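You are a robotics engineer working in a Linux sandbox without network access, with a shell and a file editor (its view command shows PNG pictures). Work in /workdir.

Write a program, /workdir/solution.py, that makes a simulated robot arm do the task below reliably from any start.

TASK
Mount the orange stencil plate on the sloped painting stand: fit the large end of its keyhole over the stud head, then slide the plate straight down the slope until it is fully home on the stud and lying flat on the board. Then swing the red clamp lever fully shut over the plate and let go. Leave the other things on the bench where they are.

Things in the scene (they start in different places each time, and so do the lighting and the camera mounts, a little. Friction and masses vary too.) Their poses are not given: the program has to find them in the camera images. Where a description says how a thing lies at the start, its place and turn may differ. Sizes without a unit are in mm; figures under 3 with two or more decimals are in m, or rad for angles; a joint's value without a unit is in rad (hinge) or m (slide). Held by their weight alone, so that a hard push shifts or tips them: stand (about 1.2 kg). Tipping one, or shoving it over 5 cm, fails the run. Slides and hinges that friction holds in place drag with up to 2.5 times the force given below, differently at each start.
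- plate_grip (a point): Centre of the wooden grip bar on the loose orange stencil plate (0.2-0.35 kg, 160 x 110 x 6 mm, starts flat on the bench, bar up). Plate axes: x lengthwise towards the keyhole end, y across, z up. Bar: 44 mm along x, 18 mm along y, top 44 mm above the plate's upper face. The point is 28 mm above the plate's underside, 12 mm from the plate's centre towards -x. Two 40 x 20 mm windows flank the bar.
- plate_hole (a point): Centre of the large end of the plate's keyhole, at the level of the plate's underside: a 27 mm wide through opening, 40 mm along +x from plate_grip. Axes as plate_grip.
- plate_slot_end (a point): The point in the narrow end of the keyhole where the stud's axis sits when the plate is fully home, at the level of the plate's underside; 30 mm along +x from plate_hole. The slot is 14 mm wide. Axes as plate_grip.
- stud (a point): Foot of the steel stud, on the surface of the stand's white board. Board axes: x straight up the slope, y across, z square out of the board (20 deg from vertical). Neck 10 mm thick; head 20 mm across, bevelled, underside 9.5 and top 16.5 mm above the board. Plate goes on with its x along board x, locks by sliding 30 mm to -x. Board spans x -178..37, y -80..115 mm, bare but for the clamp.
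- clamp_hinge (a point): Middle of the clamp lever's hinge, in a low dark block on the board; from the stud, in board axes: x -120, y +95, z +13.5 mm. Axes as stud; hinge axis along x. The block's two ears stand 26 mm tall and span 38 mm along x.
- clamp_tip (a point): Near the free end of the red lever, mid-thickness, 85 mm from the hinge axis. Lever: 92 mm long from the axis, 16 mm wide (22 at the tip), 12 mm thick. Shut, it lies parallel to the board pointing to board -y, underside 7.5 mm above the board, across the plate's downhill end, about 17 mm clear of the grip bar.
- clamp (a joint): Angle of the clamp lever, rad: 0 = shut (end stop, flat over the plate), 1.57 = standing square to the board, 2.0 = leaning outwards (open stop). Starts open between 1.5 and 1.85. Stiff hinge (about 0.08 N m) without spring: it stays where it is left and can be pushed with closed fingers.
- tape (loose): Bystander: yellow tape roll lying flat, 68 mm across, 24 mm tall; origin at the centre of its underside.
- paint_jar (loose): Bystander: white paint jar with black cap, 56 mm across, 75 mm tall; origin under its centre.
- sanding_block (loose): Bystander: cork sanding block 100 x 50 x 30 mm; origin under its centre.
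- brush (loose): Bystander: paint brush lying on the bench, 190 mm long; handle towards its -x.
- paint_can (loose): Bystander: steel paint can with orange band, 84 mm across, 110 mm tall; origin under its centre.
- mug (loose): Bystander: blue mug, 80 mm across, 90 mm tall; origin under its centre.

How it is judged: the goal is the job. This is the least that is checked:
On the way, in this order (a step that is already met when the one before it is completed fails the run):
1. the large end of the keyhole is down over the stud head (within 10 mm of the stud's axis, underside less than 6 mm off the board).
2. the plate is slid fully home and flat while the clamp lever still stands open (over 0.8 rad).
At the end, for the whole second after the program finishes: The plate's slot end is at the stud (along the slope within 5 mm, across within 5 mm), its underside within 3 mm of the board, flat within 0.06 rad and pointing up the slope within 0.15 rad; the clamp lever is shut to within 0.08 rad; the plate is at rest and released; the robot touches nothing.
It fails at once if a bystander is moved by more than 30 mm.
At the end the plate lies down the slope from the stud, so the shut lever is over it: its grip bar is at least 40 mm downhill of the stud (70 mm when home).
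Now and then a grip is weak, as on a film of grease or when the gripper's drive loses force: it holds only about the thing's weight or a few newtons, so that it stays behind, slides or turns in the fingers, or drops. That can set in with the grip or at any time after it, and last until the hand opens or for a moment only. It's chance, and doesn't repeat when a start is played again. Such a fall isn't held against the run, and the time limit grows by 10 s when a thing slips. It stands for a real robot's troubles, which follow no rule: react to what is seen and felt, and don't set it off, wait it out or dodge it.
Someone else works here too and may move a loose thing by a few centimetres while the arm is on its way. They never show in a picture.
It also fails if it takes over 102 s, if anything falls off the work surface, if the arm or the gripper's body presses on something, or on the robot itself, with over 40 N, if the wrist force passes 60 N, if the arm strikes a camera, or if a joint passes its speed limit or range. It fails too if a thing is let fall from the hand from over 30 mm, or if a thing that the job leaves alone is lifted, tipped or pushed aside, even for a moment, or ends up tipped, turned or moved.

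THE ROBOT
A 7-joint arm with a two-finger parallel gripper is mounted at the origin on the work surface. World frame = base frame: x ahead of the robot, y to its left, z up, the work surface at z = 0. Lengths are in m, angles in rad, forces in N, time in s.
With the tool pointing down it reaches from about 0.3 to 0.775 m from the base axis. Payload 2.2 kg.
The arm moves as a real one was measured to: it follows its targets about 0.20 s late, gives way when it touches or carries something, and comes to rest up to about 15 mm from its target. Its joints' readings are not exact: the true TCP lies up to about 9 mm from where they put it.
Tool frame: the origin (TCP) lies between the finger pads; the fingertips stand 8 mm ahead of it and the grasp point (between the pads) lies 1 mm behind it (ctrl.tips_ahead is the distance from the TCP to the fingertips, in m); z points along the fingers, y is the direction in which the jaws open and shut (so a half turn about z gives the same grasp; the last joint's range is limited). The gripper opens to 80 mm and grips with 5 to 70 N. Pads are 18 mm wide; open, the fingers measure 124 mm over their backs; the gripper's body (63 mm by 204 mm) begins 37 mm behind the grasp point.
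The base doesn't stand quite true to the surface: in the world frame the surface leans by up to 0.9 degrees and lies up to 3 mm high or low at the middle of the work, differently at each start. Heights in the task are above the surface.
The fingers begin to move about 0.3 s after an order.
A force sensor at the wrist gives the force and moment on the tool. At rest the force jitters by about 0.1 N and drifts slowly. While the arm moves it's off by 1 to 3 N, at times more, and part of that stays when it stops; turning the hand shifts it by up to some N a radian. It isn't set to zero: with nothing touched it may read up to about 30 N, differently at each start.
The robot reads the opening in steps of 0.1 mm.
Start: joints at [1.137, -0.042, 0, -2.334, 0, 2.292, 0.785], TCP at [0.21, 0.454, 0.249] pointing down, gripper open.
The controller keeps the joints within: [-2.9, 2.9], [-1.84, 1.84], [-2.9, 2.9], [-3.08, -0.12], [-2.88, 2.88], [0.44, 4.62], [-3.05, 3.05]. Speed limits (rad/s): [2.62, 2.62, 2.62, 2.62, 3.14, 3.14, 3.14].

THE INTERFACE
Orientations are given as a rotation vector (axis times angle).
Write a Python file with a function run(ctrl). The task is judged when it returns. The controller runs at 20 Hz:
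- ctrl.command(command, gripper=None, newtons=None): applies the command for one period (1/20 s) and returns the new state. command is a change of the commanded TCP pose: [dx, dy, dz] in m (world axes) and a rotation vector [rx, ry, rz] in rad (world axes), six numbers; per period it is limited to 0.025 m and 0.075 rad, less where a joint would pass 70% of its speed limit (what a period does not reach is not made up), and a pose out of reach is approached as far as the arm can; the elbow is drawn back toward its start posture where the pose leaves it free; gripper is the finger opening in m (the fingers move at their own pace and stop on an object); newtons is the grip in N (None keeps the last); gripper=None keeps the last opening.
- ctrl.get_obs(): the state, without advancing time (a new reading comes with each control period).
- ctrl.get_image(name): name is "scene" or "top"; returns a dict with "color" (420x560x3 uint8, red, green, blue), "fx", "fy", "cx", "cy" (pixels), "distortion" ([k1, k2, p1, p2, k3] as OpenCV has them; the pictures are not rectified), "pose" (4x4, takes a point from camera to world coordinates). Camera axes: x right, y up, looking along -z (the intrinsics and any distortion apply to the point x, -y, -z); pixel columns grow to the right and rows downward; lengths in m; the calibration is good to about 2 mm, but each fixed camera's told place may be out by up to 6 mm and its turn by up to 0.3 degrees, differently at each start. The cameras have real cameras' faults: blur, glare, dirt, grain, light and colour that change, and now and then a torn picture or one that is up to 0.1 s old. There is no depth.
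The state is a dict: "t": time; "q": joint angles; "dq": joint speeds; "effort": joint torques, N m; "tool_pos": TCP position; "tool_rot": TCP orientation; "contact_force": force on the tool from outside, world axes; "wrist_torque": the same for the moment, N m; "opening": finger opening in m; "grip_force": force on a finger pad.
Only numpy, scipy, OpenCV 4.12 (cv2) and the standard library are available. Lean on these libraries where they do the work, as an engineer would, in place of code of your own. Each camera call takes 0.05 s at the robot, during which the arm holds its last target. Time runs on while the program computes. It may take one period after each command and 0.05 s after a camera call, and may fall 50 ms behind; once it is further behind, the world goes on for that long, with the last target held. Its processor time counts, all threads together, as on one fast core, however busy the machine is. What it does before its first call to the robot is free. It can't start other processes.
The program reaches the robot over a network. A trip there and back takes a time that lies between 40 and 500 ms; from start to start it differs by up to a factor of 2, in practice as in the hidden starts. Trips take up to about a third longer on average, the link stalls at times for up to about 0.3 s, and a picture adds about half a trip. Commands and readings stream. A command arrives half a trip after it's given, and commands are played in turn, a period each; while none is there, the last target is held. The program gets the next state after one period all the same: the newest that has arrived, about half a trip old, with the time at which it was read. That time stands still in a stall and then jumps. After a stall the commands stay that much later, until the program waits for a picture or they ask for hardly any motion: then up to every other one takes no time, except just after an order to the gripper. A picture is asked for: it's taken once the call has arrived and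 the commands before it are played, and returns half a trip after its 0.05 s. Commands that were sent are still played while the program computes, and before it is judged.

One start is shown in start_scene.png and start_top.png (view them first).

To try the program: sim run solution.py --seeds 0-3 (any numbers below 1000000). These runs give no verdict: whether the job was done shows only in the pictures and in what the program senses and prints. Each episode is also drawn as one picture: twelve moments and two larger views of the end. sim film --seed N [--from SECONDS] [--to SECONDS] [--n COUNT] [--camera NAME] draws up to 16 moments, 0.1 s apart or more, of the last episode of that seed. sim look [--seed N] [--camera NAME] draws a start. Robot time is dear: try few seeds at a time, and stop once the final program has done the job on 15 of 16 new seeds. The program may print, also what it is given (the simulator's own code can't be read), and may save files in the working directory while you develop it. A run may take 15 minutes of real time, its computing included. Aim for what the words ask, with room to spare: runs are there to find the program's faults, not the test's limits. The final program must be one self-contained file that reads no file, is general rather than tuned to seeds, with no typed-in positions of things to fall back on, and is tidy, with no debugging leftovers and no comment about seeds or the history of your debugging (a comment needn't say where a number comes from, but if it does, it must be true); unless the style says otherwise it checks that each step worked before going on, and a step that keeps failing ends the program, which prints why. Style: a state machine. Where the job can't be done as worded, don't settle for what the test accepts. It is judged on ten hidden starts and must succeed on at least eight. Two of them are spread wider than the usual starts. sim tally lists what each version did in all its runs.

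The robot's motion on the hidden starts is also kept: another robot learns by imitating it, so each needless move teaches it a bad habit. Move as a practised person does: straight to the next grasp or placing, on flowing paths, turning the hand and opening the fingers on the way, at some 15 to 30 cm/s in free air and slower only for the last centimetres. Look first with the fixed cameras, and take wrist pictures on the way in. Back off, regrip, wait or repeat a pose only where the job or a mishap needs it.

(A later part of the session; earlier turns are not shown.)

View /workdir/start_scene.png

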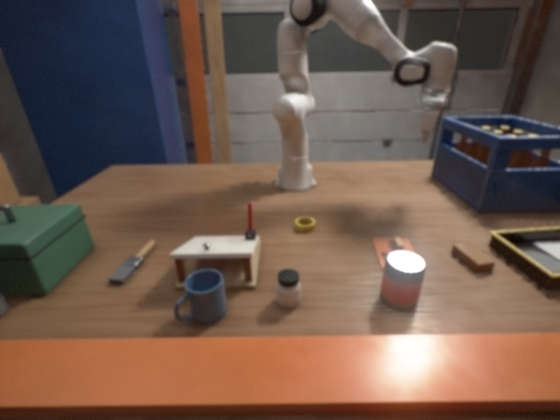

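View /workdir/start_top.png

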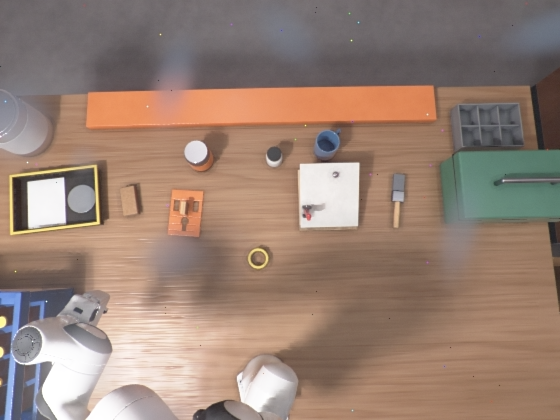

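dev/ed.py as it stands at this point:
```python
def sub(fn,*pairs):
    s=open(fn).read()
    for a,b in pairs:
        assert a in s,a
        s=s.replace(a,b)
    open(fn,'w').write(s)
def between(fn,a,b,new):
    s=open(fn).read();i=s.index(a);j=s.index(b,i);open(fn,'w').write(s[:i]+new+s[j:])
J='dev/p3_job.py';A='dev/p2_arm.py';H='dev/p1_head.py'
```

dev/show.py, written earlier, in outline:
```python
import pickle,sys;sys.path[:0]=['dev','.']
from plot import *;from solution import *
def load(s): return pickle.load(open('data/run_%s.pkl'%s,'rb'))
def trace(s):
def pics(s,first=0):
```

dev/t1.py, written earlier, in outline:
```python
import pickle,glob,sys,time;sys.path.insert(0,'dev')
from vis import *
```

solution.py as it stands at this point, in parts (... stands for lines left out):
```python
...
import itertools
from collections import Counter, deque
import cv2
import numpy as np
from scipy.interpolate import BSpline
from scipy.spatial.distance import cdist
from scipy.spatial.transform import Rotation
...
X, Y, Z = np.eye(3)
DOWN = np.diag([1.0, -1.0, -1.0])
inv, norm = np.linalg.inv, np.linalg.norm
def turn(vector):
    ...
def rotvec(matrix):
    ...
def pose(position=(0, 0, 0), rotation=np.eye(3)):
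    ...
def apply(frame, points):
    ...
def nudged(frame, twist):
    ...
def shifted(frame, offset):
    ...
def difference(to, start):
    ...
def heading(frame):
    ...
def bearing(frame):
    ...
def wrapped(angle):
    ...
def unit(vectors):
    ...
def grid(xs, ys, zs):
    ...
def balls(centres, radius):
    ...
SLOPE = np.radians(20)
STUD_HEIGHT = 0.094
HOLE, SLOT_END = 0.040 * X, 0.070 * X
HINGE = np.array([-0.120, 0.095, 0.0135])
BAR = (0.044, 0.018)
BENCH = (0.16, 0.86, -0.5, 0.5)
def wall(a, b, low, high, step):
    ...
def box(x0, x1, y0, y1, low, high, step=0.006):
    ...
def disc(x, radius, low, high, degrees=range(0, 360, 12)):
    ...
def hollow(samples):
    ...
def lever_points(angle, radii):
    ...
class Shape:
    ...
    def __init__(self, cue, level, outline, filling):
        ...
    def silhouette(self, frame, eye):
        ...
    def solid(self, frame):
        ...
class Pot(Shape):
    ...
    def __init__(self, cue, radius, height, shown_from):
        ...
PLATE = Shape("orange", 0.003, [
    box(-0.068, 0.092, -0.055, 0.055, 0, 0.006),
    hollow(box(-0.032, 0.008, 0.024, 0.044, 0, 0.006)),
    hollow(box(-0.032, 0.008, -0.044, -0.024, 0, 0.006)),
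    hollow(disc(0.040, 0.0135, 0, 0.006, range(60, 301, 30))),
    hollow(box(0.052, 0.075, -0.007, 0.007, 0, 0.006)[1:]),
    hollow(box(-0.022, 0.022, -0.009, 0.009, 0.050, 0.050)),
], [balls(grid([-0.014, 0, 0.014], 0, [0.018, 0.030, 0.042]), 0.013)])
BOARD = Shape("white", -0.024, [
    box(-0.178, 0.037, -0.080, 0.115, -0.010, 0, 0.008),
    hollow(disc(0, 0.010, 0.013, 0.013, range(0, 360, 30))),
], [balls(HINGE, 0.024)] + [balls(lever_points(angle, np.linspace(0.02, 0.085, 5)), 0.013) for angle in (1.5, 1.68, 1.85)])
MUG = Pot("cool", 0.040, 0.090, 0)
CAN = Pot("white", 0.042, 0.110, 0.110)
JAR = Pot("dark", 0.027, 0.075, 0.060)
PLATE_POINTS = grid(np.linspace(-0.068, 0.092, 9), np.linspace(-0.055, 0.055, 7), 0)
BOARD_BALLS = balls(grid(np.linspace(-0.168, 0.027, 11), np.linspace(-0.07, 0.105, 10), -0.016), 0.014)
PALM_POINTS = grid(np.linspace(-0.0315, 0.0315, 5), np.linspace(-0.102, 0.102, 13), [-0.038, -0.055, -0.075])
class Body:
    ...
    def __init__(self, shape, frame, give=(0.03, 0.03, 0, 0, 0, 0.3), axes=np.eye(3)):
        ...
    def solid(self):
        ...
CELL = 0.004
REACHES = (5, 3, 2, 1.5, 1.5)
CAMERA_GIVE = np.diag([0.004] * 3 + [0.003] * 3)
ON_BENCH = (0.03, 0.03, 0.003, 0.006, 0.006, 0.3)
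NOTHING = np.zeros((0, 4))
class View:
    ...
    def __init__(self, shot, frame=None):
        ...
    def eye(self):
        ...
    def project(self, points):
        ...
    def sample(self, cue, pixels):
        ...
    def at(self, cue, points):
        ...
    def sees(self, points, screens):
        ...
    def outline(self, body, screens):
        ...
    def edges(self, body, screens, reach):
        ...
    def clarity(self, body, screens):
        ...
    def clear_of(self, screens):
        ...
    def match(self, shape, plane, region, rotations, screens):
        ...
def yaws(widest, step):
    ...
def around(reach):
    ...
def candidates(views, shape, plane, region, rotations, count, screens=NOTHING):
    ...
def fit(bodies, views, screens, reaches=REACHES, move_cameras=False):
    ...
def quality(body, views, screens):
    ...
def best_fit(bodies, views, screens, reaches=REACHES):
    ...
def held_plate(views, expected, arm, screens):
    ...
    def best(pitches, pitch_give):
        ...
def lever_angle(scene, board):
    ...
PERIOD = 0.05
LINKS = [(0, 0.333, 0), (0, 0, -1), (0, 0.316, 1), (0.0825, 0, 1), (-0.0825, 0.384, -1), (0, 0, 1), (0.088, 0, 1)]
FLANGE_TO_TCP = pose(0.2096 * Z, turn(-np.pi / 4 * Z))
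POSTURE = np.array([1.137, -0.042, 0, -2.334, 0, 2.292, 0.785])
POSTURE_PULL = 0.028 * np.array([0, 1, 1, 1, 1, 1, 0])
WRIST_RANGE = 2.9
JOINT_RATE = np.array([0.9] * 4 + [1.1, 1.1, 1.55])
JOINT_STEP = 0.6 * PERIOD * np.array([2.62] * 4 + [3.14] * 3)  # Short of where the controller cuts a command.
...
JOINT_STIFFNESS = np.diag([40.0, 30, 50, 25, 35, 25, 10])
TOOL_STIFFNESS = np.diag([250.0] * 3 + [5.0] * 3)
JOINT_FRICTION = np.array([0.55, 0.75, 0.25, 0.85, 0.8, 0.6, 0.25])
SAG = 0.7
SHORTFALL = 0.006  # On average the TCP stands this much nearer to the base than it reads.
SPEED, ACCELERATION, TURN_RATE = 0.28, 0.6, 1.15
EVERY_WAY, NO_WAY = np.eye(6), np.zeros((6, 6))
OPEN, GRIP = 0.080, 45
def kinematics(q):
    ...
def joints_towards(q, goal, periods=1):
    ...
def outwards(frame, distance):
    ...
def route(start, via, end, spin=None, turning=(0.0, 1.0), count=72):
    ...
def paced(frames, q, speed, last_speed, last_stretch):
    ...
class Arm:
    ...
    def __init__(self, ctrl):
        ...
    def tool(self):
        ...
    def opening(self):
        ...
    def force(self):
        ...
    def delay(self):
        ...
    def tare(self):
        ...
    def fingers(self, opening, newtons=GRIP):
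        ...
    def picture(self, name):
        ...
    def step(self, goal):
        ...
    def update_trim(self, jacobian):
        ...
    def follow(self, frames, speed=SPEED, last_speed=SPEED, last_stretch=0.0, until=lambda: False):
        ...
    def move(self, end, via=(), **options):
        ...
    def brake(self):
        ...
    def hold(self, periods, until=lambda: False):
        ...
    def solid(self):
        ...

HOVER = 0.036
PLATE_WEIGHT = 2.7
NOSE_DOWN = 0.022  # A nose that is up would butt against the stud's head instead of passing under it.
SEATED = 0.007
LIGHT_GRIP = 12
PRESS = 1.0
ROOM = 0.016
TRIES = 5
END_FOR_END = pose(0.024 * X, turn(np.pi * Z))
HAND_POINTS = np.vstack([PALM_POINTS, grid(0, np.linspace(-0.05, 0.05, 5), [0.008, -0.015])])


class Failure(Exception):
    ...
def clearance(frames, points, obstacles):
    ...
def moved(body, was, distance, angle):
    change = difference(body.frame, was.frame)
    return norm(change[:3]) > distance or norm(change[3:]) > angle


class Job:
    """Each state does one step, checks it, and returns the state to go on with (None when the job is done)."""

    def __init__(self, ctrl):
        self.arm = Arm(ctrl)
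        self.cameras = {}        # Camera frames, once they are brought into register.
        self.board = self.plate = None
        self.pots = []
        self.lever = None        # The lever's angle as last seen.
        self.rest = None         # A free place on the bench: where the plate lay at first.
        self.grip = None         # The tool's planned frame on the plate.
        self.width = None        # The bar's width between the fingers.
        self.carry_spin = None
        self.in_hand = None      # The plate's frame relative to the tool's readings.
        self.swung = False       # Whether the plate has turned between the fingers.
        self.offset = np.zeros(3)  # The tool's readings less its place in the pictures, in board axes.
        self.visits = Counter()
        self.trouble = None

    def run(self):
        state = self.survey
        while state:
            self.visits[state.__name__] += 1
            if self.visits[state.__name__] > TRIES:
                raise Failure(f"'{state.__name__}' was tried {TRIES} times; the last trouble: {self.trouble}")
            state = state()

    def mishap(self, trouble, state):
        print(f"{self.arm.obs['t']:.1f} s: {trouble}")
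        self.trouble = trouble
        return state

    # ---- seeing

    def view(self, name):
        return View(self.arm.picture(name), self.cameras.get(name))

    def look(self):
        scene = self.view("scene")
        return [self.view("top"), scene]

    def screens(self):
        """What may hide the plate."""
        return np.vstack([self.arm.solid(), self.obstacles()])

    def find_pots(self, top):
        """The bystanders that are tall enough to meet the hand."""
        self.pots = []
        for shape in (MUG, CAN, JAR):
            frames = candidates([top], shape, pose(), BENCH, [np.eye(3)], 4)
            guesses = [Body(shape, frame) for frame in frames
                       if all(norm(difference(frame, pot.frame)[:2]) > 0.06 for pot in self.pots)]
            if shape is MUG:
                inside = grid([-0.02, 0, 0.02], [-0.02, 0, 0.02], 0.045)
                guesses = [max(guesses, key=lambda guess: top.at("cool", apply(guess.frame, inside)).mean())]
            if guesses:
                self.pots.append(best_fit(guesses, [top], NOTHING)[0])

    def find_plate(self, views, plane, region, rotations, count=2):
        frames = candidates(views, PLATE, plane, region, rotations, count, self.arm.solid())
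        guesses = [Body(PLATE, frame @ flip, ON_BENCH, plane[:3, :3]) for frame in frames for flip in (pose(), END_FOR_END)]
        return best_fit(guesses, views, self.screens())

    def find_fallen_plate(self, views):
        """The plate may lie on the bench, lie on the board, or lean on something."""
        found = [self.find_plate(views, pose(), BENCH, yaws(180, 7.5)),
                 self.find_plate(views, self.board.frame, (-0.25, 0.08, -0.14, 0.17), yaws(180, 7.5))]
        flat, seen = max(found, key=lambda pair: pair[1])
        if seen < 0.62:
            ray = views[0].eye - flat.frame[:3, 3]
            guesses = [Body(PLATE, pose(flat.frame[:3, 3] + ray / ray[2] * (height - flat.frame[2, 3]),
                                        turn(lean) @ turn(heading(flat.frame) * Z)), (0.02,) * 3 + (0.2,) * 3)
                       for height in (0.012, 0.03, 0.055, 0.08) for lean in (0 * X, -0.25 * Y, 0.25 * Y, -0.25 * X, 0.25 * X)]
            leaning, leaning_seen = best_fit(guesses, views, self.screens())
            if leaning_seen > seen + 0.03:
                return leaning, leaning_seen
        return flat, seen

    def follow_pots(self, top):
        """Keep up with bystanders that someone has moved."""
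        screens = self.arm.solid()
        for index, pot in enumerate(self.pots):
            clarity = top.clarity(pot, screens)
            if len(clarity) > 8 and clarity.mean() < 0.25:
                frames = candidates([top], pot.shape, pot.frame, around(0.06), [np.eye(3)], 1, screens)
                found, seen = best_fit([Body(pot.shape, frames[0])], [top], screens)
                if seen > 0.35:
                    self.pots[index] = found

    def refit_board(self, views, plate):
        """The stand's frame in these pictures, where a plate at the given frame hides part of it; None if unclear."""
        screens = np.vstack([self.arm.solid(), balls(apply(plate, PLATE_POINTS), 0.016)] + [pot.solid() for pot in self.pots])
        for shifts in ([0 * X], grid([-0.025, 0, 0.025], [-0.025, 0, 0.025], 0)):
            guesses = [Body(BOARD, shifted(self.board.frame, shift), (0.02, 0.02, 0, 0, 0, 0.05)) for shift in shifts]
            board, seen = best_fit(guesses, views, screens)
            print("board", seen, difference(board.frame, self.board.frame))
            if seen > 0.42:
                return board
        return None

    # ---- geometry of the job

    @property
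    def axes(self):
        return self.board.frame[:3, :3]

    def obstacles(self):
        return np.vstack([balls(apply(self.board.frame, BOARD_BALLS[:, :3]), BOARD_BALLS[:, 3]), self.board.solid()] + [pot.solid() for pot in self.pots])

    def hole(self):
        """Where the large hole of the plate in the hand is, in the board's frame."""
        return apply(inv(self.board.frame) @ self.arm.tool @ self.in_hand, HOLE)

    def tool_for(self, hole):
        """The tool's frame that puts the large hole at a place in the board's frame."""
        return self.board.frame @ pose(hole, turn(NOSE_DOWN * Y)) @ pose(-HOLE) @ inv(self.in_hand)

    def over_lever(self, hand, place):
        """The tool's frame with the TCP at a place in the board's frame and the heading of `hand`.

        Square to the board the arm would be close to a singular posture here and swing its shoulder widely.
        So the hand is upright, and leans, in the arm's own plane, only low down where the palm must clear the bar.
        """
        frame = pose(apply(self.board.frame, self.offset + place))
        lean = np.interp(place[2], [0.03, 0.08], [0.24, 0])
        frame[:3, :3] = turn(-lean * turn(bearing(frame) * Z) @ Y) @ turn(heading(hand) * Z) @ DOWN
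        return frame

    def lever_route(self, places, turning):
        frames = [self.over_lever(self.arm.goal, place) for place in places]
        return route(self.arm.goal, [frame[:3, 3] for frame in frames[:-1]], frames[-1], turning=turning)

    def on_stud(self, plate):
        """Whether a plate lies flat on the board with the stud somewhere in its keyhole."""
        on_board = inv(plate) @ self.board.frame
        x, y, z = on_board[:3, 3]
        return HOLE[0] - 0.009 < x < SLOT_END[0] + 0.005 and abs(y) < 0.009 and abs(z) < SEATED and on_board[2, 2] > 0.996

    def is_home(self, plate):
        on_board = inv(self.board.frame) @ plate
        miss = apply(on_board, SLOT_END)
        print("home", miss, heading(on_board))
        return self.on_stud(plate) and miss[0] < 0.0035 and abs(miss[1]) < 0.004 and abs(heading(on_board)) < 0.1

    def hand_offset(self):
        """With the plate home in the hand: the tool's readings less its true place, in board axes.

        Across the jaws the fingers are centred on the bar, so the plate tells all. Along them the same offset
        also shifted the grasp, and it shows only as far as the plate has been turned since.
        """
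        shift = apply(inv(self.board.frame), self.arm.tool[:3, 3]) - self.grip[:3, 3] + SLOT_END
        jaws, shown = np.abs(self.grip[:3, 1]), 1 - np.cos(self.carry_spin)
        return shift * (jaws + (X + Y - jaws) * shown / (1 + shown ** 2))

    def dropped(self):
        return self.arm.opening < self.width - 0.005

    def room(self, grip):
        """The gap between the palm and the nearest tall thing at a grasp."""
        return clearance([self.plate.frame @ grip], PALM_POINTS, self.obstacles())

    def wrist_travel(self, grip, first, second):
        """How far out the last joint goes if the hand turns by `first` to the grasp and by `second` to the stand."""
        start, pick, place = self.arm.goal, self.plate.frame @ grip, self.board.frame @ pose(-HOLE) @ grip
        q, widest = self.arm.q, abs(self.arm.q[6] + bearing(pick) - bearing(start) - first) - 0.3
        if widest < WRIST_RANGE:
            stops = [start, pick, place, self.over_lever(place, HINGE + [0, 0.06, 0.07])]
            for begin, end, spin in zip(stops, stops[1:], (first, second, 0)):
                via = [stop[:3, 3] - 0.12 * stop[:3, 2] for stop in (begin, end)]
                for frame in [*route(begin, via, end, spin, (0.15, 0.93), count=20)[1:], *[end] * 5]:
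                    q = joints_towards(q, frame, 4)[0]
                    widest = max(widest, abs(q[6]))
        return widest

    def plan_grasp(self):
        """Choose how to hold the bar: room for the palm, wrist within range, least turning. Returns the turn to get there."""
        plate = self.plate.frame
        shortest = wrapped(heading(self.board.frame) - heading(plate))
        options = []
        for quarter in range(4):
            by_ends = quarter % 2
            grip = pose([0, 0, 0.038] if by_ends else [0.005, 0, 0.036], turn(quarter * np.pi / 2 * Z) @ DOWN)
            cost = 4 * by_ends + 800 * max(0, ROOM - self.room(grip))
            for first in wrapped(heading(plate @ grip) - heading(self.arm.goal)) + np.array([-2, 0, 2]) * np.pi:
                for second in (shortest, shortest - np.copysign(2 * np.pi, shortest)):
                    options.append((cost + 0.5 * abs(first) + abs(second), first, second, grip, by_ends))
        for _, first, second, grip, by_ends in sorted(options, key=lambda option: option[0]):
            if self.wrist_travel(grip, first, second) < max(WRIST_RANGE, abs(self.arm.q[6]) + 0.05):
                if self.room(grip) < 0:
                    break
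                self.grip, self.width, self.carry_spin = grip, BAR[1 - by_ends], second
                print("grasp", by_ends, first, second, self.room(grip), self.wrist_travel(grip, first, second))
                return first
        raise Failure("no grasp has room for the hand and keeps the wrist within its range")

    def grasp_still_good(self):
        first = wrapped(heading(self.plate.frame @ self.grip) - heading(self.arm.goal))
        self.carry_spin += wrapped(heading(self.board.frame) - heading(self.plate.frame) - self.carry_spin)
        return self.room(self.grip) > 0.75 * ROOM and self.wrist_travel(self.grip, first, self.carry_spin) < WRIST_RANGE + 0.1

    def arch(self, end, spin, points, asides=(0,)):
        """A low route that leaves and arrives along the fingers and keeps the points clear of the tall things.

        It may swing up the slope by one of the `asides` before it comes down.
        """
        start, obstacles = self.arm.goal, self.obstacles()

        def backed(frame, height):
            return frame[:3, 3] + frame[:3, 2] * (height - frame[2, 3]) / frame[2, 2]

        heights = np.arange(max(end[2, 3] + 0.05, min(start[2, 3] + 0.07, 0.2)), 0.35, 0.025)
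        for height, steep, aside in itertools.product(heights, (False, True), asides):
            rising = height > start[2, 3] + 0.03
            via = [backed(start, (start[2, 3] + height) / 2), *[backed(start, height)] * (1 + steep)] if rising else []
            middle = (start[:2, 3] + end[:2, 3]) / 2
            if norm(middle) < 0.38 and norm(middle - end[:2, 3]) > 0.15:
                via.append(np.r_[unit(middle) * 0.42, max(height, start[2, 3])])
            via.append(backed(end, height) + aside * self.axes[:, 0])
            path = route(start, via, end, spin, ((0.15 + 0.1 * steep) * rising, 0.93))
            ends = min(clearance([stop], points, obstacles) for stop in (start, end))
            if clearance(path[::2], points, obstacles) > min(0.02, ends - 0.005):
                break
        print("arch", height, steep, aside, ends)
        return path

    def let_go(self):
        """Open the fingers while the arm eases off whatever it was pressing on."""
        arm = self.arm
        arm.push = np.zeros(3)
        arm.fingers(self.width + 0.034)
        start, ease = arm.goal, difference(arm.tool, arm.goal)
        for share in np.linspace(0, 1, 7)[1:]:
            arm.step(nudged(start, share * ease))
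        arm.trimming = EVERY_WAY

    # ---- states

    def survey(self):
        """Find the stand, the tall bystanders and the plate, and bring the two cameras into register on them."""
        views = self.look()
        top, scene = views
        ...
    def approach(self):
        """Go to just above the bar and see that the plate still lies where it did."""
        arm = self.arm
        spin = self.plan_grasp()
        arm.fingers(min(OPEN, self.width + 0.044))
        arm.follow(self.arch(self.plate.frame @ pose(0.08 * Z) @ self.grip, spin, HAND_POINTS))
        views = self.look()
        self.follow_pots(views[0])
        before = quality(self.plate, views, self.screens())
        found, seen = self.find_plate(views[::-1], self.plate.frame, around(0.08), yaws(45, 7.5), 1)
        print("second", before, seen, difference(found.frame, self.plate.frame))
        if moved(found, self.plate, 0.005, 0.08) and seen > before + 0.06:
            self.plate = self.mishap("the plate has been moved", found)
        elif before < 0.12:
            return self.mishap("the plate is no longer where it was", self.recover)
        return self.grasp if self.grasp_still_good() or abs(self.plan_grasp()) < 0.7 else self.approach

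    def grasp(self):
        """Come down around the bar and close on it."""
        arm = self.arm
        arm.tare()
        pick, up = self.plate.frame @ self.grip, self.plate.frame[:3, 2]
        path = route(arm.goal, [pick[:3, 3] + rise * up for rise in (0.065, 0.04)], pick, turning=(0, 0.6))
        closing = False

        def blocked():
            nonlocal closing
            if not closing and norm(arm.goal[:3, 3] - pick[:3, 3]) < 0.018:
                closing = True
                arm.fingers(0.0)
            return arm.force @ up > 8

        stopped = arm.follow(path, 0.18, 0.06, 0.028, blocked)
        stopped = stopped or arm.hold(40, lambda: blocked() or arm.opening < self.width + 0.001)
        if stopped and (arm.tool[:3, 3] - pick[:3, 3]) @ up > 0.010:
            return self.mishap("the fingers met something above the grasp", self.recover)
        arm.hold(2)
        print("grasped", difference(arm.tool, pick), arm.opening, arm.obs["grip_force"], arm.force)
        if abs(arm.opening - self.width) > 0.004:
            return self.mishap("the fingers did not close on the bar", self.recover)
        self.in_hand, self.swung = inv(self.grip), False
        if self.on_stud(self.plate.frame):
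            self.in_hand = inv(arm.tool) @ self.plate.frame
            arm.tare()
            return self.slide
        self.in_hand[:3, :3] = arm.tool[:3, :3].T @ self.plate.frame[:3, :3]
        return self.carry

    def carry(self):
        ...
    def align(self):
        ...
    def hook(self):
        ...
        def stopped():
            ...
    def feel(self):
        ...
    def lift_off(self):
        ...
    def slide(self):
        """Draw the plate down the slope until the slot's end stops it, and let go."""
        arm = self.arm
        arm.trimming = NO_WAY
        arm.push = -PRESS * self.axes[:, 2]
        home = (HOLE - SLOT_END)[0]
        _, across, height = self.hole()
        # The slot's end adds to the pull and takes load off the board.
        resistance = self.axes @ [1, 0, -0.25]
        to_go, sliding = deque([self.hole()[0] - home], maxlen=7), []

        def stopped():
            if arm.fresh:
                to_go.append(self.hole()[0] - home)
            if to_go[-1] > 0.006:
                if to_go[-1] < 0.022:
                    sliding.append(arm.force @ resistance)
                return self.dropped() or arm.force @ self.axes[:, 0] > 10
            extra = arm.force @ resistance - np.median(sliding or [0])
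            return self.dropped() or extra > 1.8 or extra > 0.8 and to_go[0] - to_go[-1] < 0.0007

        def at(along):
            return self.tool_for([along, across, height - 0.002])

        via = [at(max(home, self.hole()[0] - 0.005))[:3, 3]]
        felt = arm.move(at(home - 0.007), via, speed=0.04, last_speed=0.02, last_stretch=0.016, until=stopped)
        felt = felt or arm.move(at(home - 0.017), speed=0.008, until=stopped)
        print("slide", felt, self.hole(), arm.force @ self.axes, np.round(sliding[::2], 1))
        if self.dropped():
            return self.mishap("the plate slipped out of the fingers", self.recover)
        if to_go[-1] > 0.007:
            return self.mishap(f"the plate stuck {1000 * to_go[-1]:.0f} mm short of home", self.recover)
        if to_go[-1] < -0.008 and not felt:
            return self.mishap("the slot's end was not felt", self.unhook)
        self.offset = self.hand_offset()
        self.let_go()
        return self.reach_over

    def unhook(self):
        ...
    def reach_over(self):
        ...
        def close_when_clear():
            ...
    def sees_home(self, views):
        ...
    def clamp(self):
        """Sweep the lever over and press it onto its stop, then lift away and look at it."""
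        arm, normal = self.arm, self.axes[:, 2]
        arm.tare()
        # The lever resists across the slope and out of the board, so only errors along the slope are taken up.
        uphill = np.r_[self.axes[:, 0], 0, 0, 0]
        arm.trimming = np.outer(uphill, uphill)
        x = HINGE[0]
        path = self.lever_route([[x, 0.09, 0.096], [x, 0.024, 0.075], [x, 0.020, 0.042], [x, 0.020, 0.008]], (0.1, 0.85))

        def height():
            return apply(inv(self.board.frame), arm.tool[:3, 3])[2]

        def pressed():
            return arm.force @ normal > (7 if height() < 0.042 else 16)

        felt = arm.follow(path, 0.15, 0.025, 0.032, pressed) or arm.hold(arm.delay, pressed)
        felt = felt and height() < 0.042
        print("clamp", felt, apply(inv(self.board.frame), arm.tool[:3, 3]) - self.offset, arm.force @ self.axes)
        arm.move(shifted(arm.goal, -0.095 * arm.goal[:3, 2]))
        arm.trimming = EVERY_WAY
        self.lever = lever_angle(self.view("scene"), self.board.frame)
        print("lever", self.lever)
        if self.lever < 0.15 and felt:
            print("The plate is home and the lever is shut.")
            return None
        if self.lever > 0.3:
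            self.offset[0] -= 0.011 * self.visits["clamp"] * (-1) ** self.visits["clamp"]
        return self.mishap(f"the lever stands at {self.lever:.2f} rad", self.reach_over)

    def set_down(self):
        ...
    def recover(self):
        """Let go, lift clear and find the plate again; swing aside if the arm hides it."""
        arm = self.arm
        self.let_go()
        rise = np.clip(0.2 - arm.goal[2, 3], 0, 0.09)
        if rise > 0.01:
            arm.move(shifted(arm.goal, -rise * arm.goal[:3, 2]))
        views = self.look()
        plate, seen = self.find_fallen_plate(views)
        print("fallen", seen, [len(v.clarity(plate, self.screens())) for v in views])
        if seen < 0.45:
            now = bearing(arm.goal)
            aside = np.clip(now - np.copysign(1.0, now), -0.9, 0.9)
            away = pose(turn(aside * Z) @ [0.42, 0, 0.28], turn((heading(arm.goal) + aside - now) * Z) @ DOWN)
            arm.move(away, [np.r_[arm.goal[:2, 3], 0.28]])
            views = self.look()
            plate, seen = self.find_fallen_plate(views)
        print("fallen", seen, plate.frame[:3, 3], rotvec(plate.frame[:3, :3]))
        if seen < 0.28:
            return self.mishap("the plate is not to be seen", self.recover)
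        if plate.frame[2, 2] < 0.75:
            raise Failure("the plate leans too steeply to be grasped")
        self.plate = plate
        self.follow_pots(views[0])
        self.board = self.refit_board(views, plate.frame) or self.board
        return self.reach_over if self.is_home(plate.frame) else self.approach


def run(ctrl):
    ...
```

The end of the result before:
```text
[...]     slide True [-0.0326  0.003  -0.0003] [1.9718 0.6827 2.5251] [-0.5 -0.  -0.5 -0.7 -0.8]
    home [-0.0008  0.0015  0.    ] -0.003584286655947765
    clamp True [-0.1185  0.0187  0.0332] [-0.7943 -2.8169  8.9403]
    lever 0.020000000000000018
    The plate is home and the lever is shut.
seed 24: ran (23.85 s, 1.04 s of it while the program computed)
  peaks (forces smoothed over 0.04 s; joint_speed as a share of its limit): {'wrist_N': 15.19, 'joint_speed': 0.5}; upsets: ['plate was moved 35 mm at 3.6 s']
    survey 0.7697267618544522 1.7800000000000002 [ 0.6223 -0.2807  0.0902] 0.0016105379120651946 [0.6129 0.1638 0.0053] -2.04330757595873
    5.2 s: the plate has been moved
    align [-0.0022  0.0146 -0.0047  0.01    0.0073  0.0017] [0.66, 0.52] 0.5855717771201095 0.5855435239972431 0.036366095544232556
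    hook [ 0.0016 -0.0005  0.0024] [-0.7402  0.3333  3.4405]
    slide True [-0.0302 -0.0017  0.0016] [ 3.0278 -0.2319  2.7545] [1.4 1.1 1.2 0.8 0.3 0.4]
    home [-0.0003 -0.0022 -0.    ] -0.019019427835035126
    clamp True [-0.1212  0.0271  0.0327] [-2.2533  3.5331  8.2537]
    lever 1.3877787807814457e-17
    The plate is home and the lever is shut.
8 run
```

```bash
cd /workdir; python dev/show.py 21 18; sim film --seed 21 --from 6.5 --to 16 --n 16
```

View /workdir/dev/p.png

```text
[('survey', 0, 0.0), ('approach', 0, 0.7333), ('grasp', 73, 5.9583), ('carry', 112, 7.9833), ('recover', 135, 9.1417), ('approach', 160, 11.3667), ('grasp', 180, 14.1417), ('carry', 219, 16.1583), ('align', 299, 20.1667), ('hook', 299, 21.0417), ('slide', 337, 23.0833), ('reach_over', 392, 25.8333), ('clamp', 428, 28.1083)]
[('survey', 0, 0.0), ('approach', 0, 0.825), ('grasp', 44, 5.0), ('carry', 86, 7.175), ('align', 158, 10.775), ('hook', 158, 11.7667), ('slide', 199, 13.8917), ('reach_over', 258, 16.8917), ('clamp', 298, 19.375)]
picture: /workdir/pics/part_0_21.png
```

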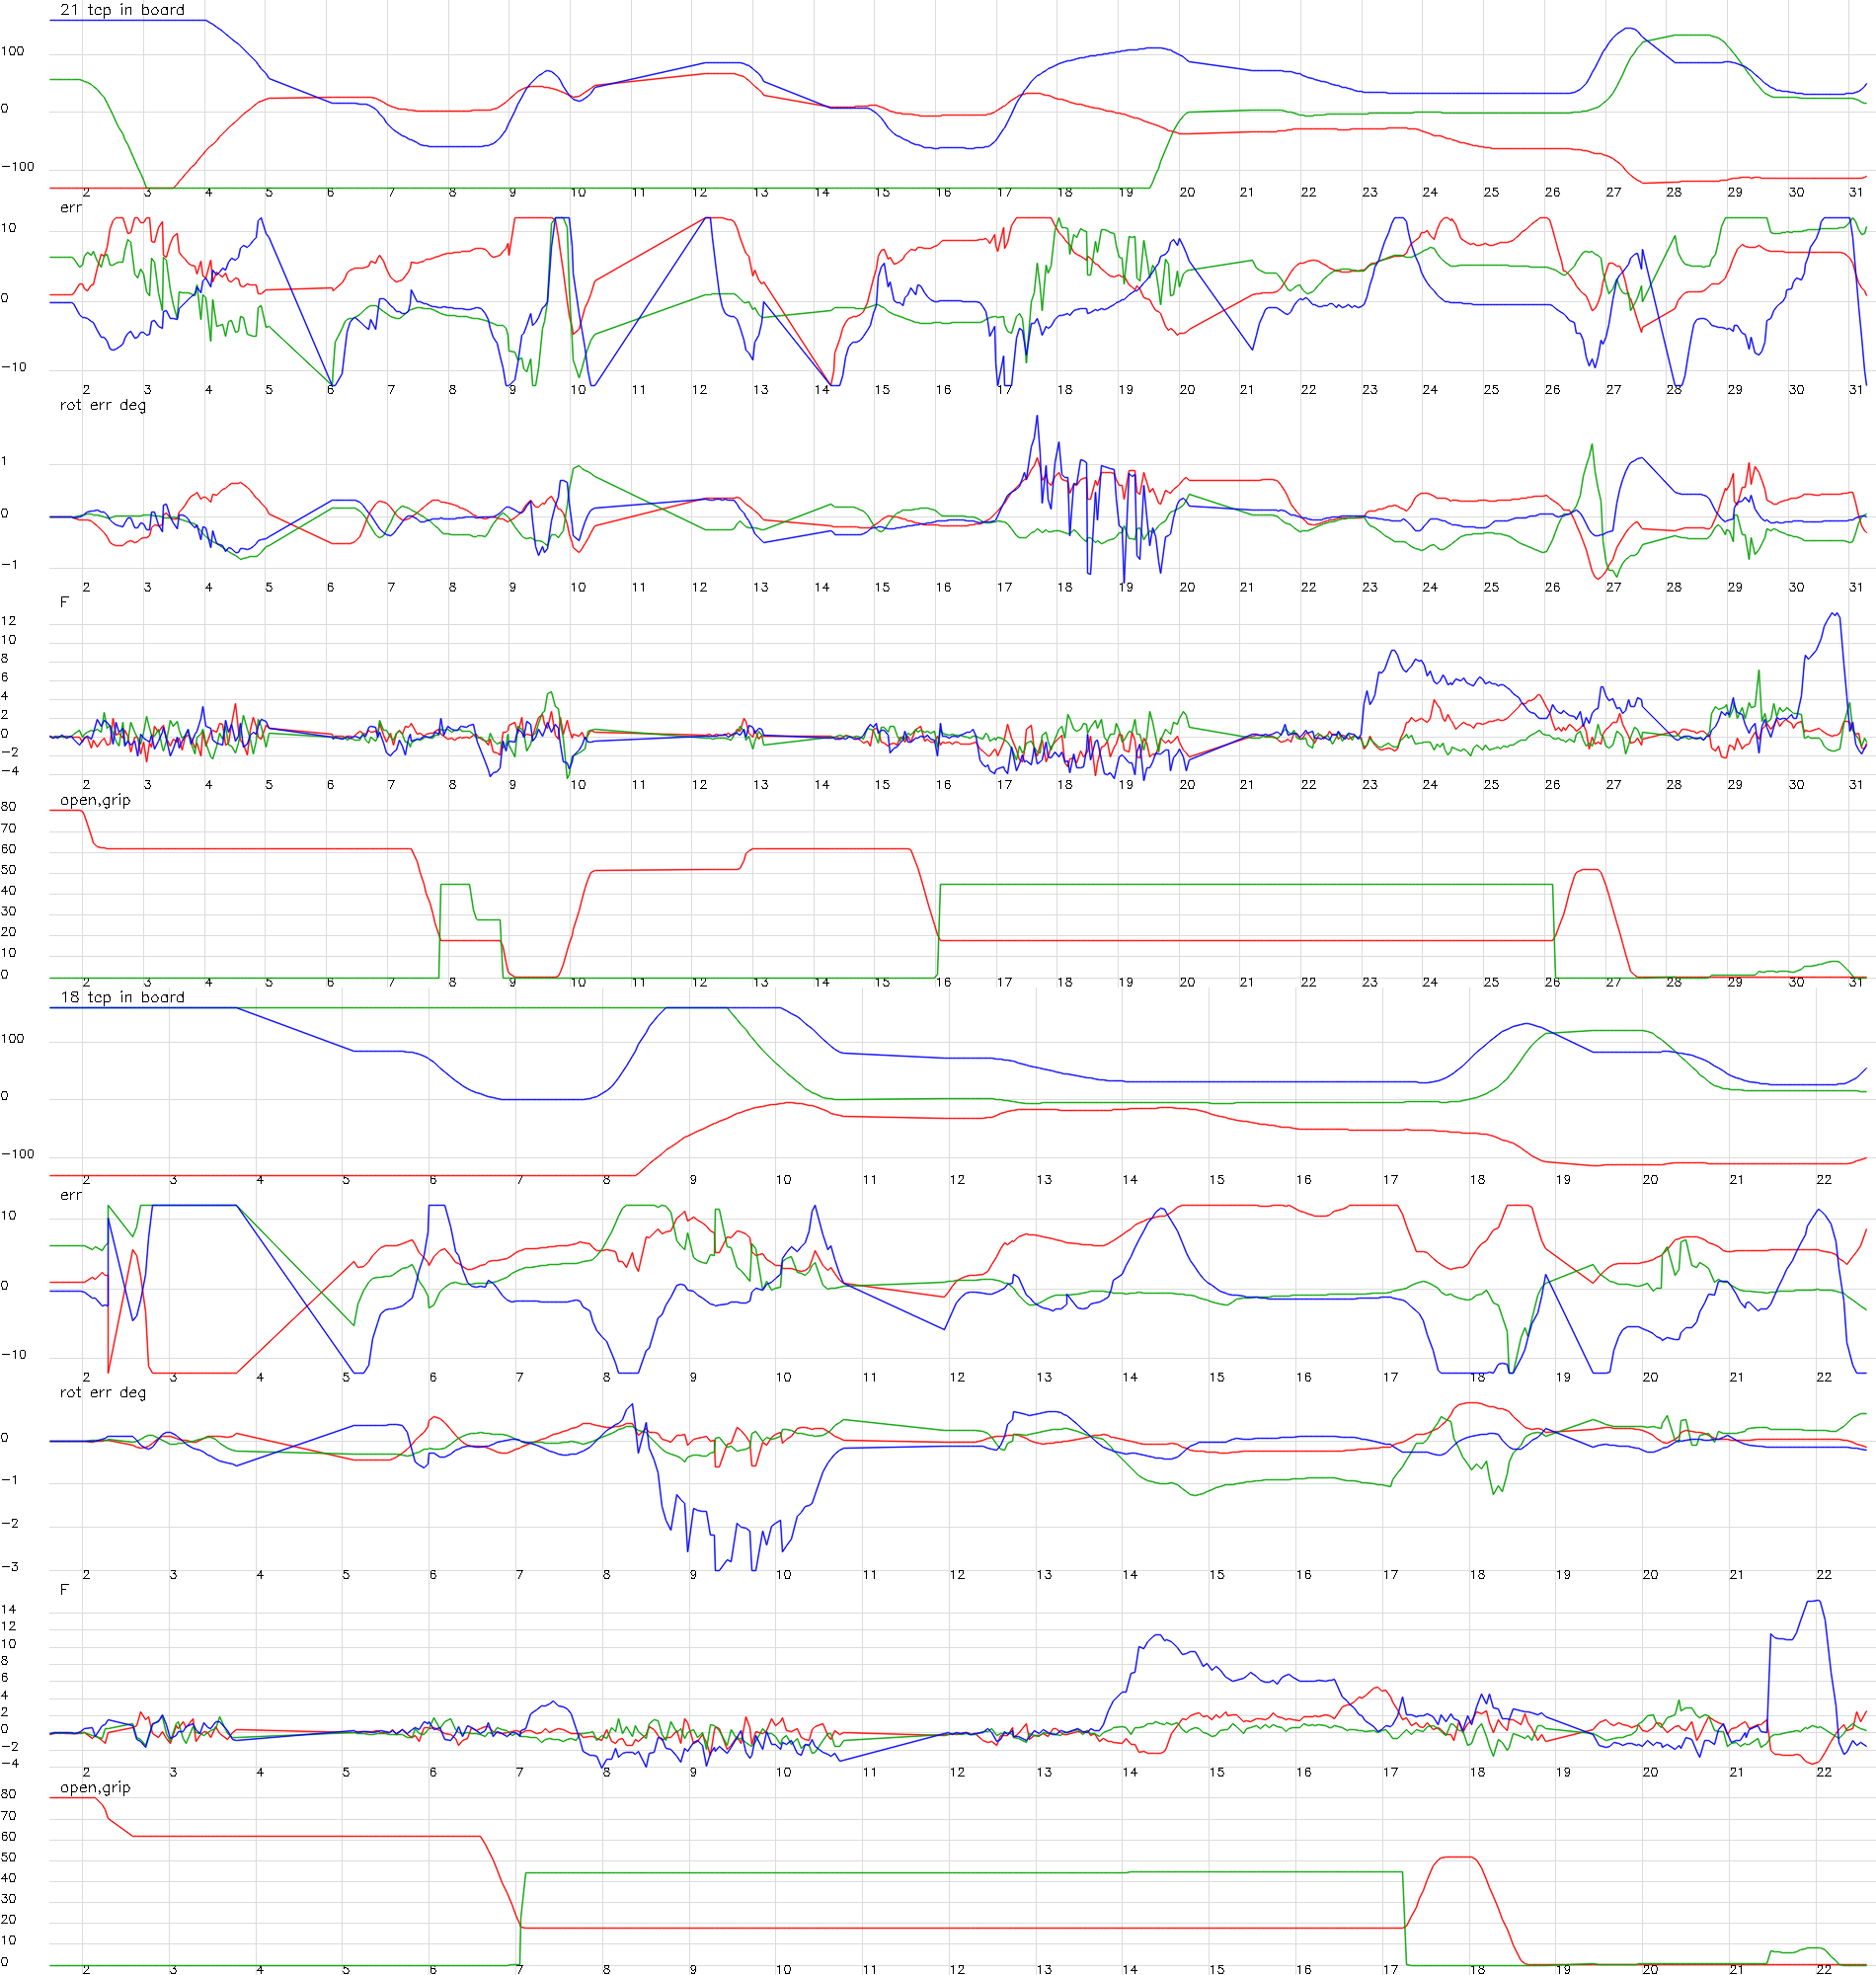

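```bash
cd /workdir; python - <<'E'
import sys;sys.path.insert(0,'dev')
from ed import *
between(J,"    def let_go","    # ---- states",'''    def let_go(self):
        """Open the fingers while the arm eases off whatever it was pressing on."""
        arm = self.arm
        arm.push = np.zeros(3)
        arm.fingers(self.width + 0.034)
        start, ease = arm.goal, difference(arm.tool, arm.goal) * (not arm.trimming.any())
        for share in np.linspace(0, 1, 7)[1:]:
            arm.step(nudged(start, share * ease))
        arm.trimming = EVERY_WAY

''')
between(J,"        felt = arm.move(at(home - 0.007)","        print(\"slide\"",'''        felt = arm.move(at(home - 0.017), via, speed=0.04, last_speed=0.014, last_stretch=0.017, until=stopped)
        felt = felt or arm.hold(arm.delay, stopped)
''')
sub(J,("ROOM = 0.016","ROOM = 0.020"),("0.75 * ROOM","0.7 * ROOM"),
("""        rise = np.clip(0.2 - arm.goal[2, 3], 0, 0.09)
""","""        at_stand = norm(difference(arm.goal, self.board.frame)[:2]) < 0.25
        rise = np.clip((0.21 if at_stand else 0.12) - arm.goal[2, 3], 0, 0.09)
"""),
("        return self.reach_over if self.is_home(plate.frame) else self.approach\n","""        self.lever = max(self.lever, lever_angle(views[1], self.board.frame))
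        return self.reach_over if self.is_home(plate.frame) else self.grasp_or_approach()
"""),
("        return self.grasp if self.grasp_still_good() or abs(self.plan_grasp()) < 0.7 else self.approach","        return self.grasp if self.grasp_still_good() else self.grasp_or_approach()"),
("    def arch(self",'''    def grasp_or_approach(self):
        """Plan afresh; go straight down if the hand is already about right."""
        spin = self.plan_grasp()
        return self.grasp if abs(spin) < 0.5 and norm(apply(inv(self.plate.frame), self.arm.goal[:3, 3])[:2]) < 0.05 else self.approach

    def arch(self'''),
("        arm.tare()\n        pick, up","        arm.tare()\n        arm.fingers(min(OPEN, self.width + 0.044))\n        pick, up"),
("self.over_lever(place, HINGE + [0, 0.06, 0.07])","self.over_lever(grip, HINGE + [0, 0.06, 0.07])"),
("def over_lever(self, hand, place)","def over_lever(self, grip, place)"),("and the heading of `hand`.","and the hand heading as it held the plate."),("turn(heading(hand) * Z)","turn(heading(self.board.frame @ grip) * Z)"),
("self.over_lever(self.arm.goal, place)","self.over_lever(self.grip, place)"),
("        felt = felt and height() < 0.042\n","        felt, on_lever = felt and height() < 0.042, height() > 0.022\n"),
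("        if self.lever < 0.15 and felt:","        if felt and self.lever < (0.15 if on_lever else 0.05):"),
("        if self.lever > 0.3:","        if self.lever > 0.3 or not on_lever:"),
("""        if stopped and (arm.tool[:3, 3] - pick[:3, 3]) @ up > 0.010:
""","""        if stopped and (arm.tool[:3, 3] - pick[:3, 3]) @ up > 0.010 and arm.force @ up > 4:
            arm.trimming = NO_WAY
"""),
)
sub('dev/mock.py',("r['e']>2","r['e']>8"))
E
cat dev/p1_head.py dev/p2_arm.py dev/p3_job.py > solution.py
python - <<'E'
import sys,glob;sys.path[:0]=['dev','.']
from show import *
from t1 import draw
out=[]
for f in sorted(glob.glob('data/g_*')):
    d=pickle.load(open(f,'rb'))
    for n in('top','scene'):
        A=np.array([cv2.GaussianBlur(k['color'],(0,0),1.5) for k in d[n]]).astype(float);m=np.median(A,0)
        for i in range(4):
            e=A[i]-m;e-=np.median(e,(0,1));e=np.percentile(np.abs(e).max(2),99,axis=1)
            if np.sort(e)[-8]>22: print(f,n,i,np.sort(e)[-8]);out.append(np.ascontiguousarray(d[n][i]['color'][...,::-1]))
if out: tile(out[:6],'dev/z.png',3)
T=[]
for s in range(25):
    L=load(s);E=L['end'];v=View(L['pics'][1][1],E['cameras']['top']);im=cv2.resize(L['pics'][1][1]['color'][110:240,150:420,::-1],None,fx=1.4,fy=1.4)
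    for sh,f,c in zip((MUG,CAN,JAR),E['pots'],((0,255,0),(0,0,255),(255,0,255))):
        for u in v.project(sh.silhouette(f,v.eye)[0])[0]:cv2.circle(im,tuple(((u-[150,110]+.5)*1.4).astype(int)),1,c,-1)
    T.append(im)
tile(T,'dev/q.png',5)
E
```

View /workdir/dev/q.png

```text
data/g_1799220073951.pkl scene 0 25.204999999999984
data/g_1799220073951.pkl scene 2 29.204999999999984
data/g_1799220106555.pkl top 0 23.204999999999984
data/g_1799220116228.pkl top 0 28.0
data/g_1799220116228.pkl top 1 48.5
data/g_1799220116228.pkl top 3 37.704999999999984
```

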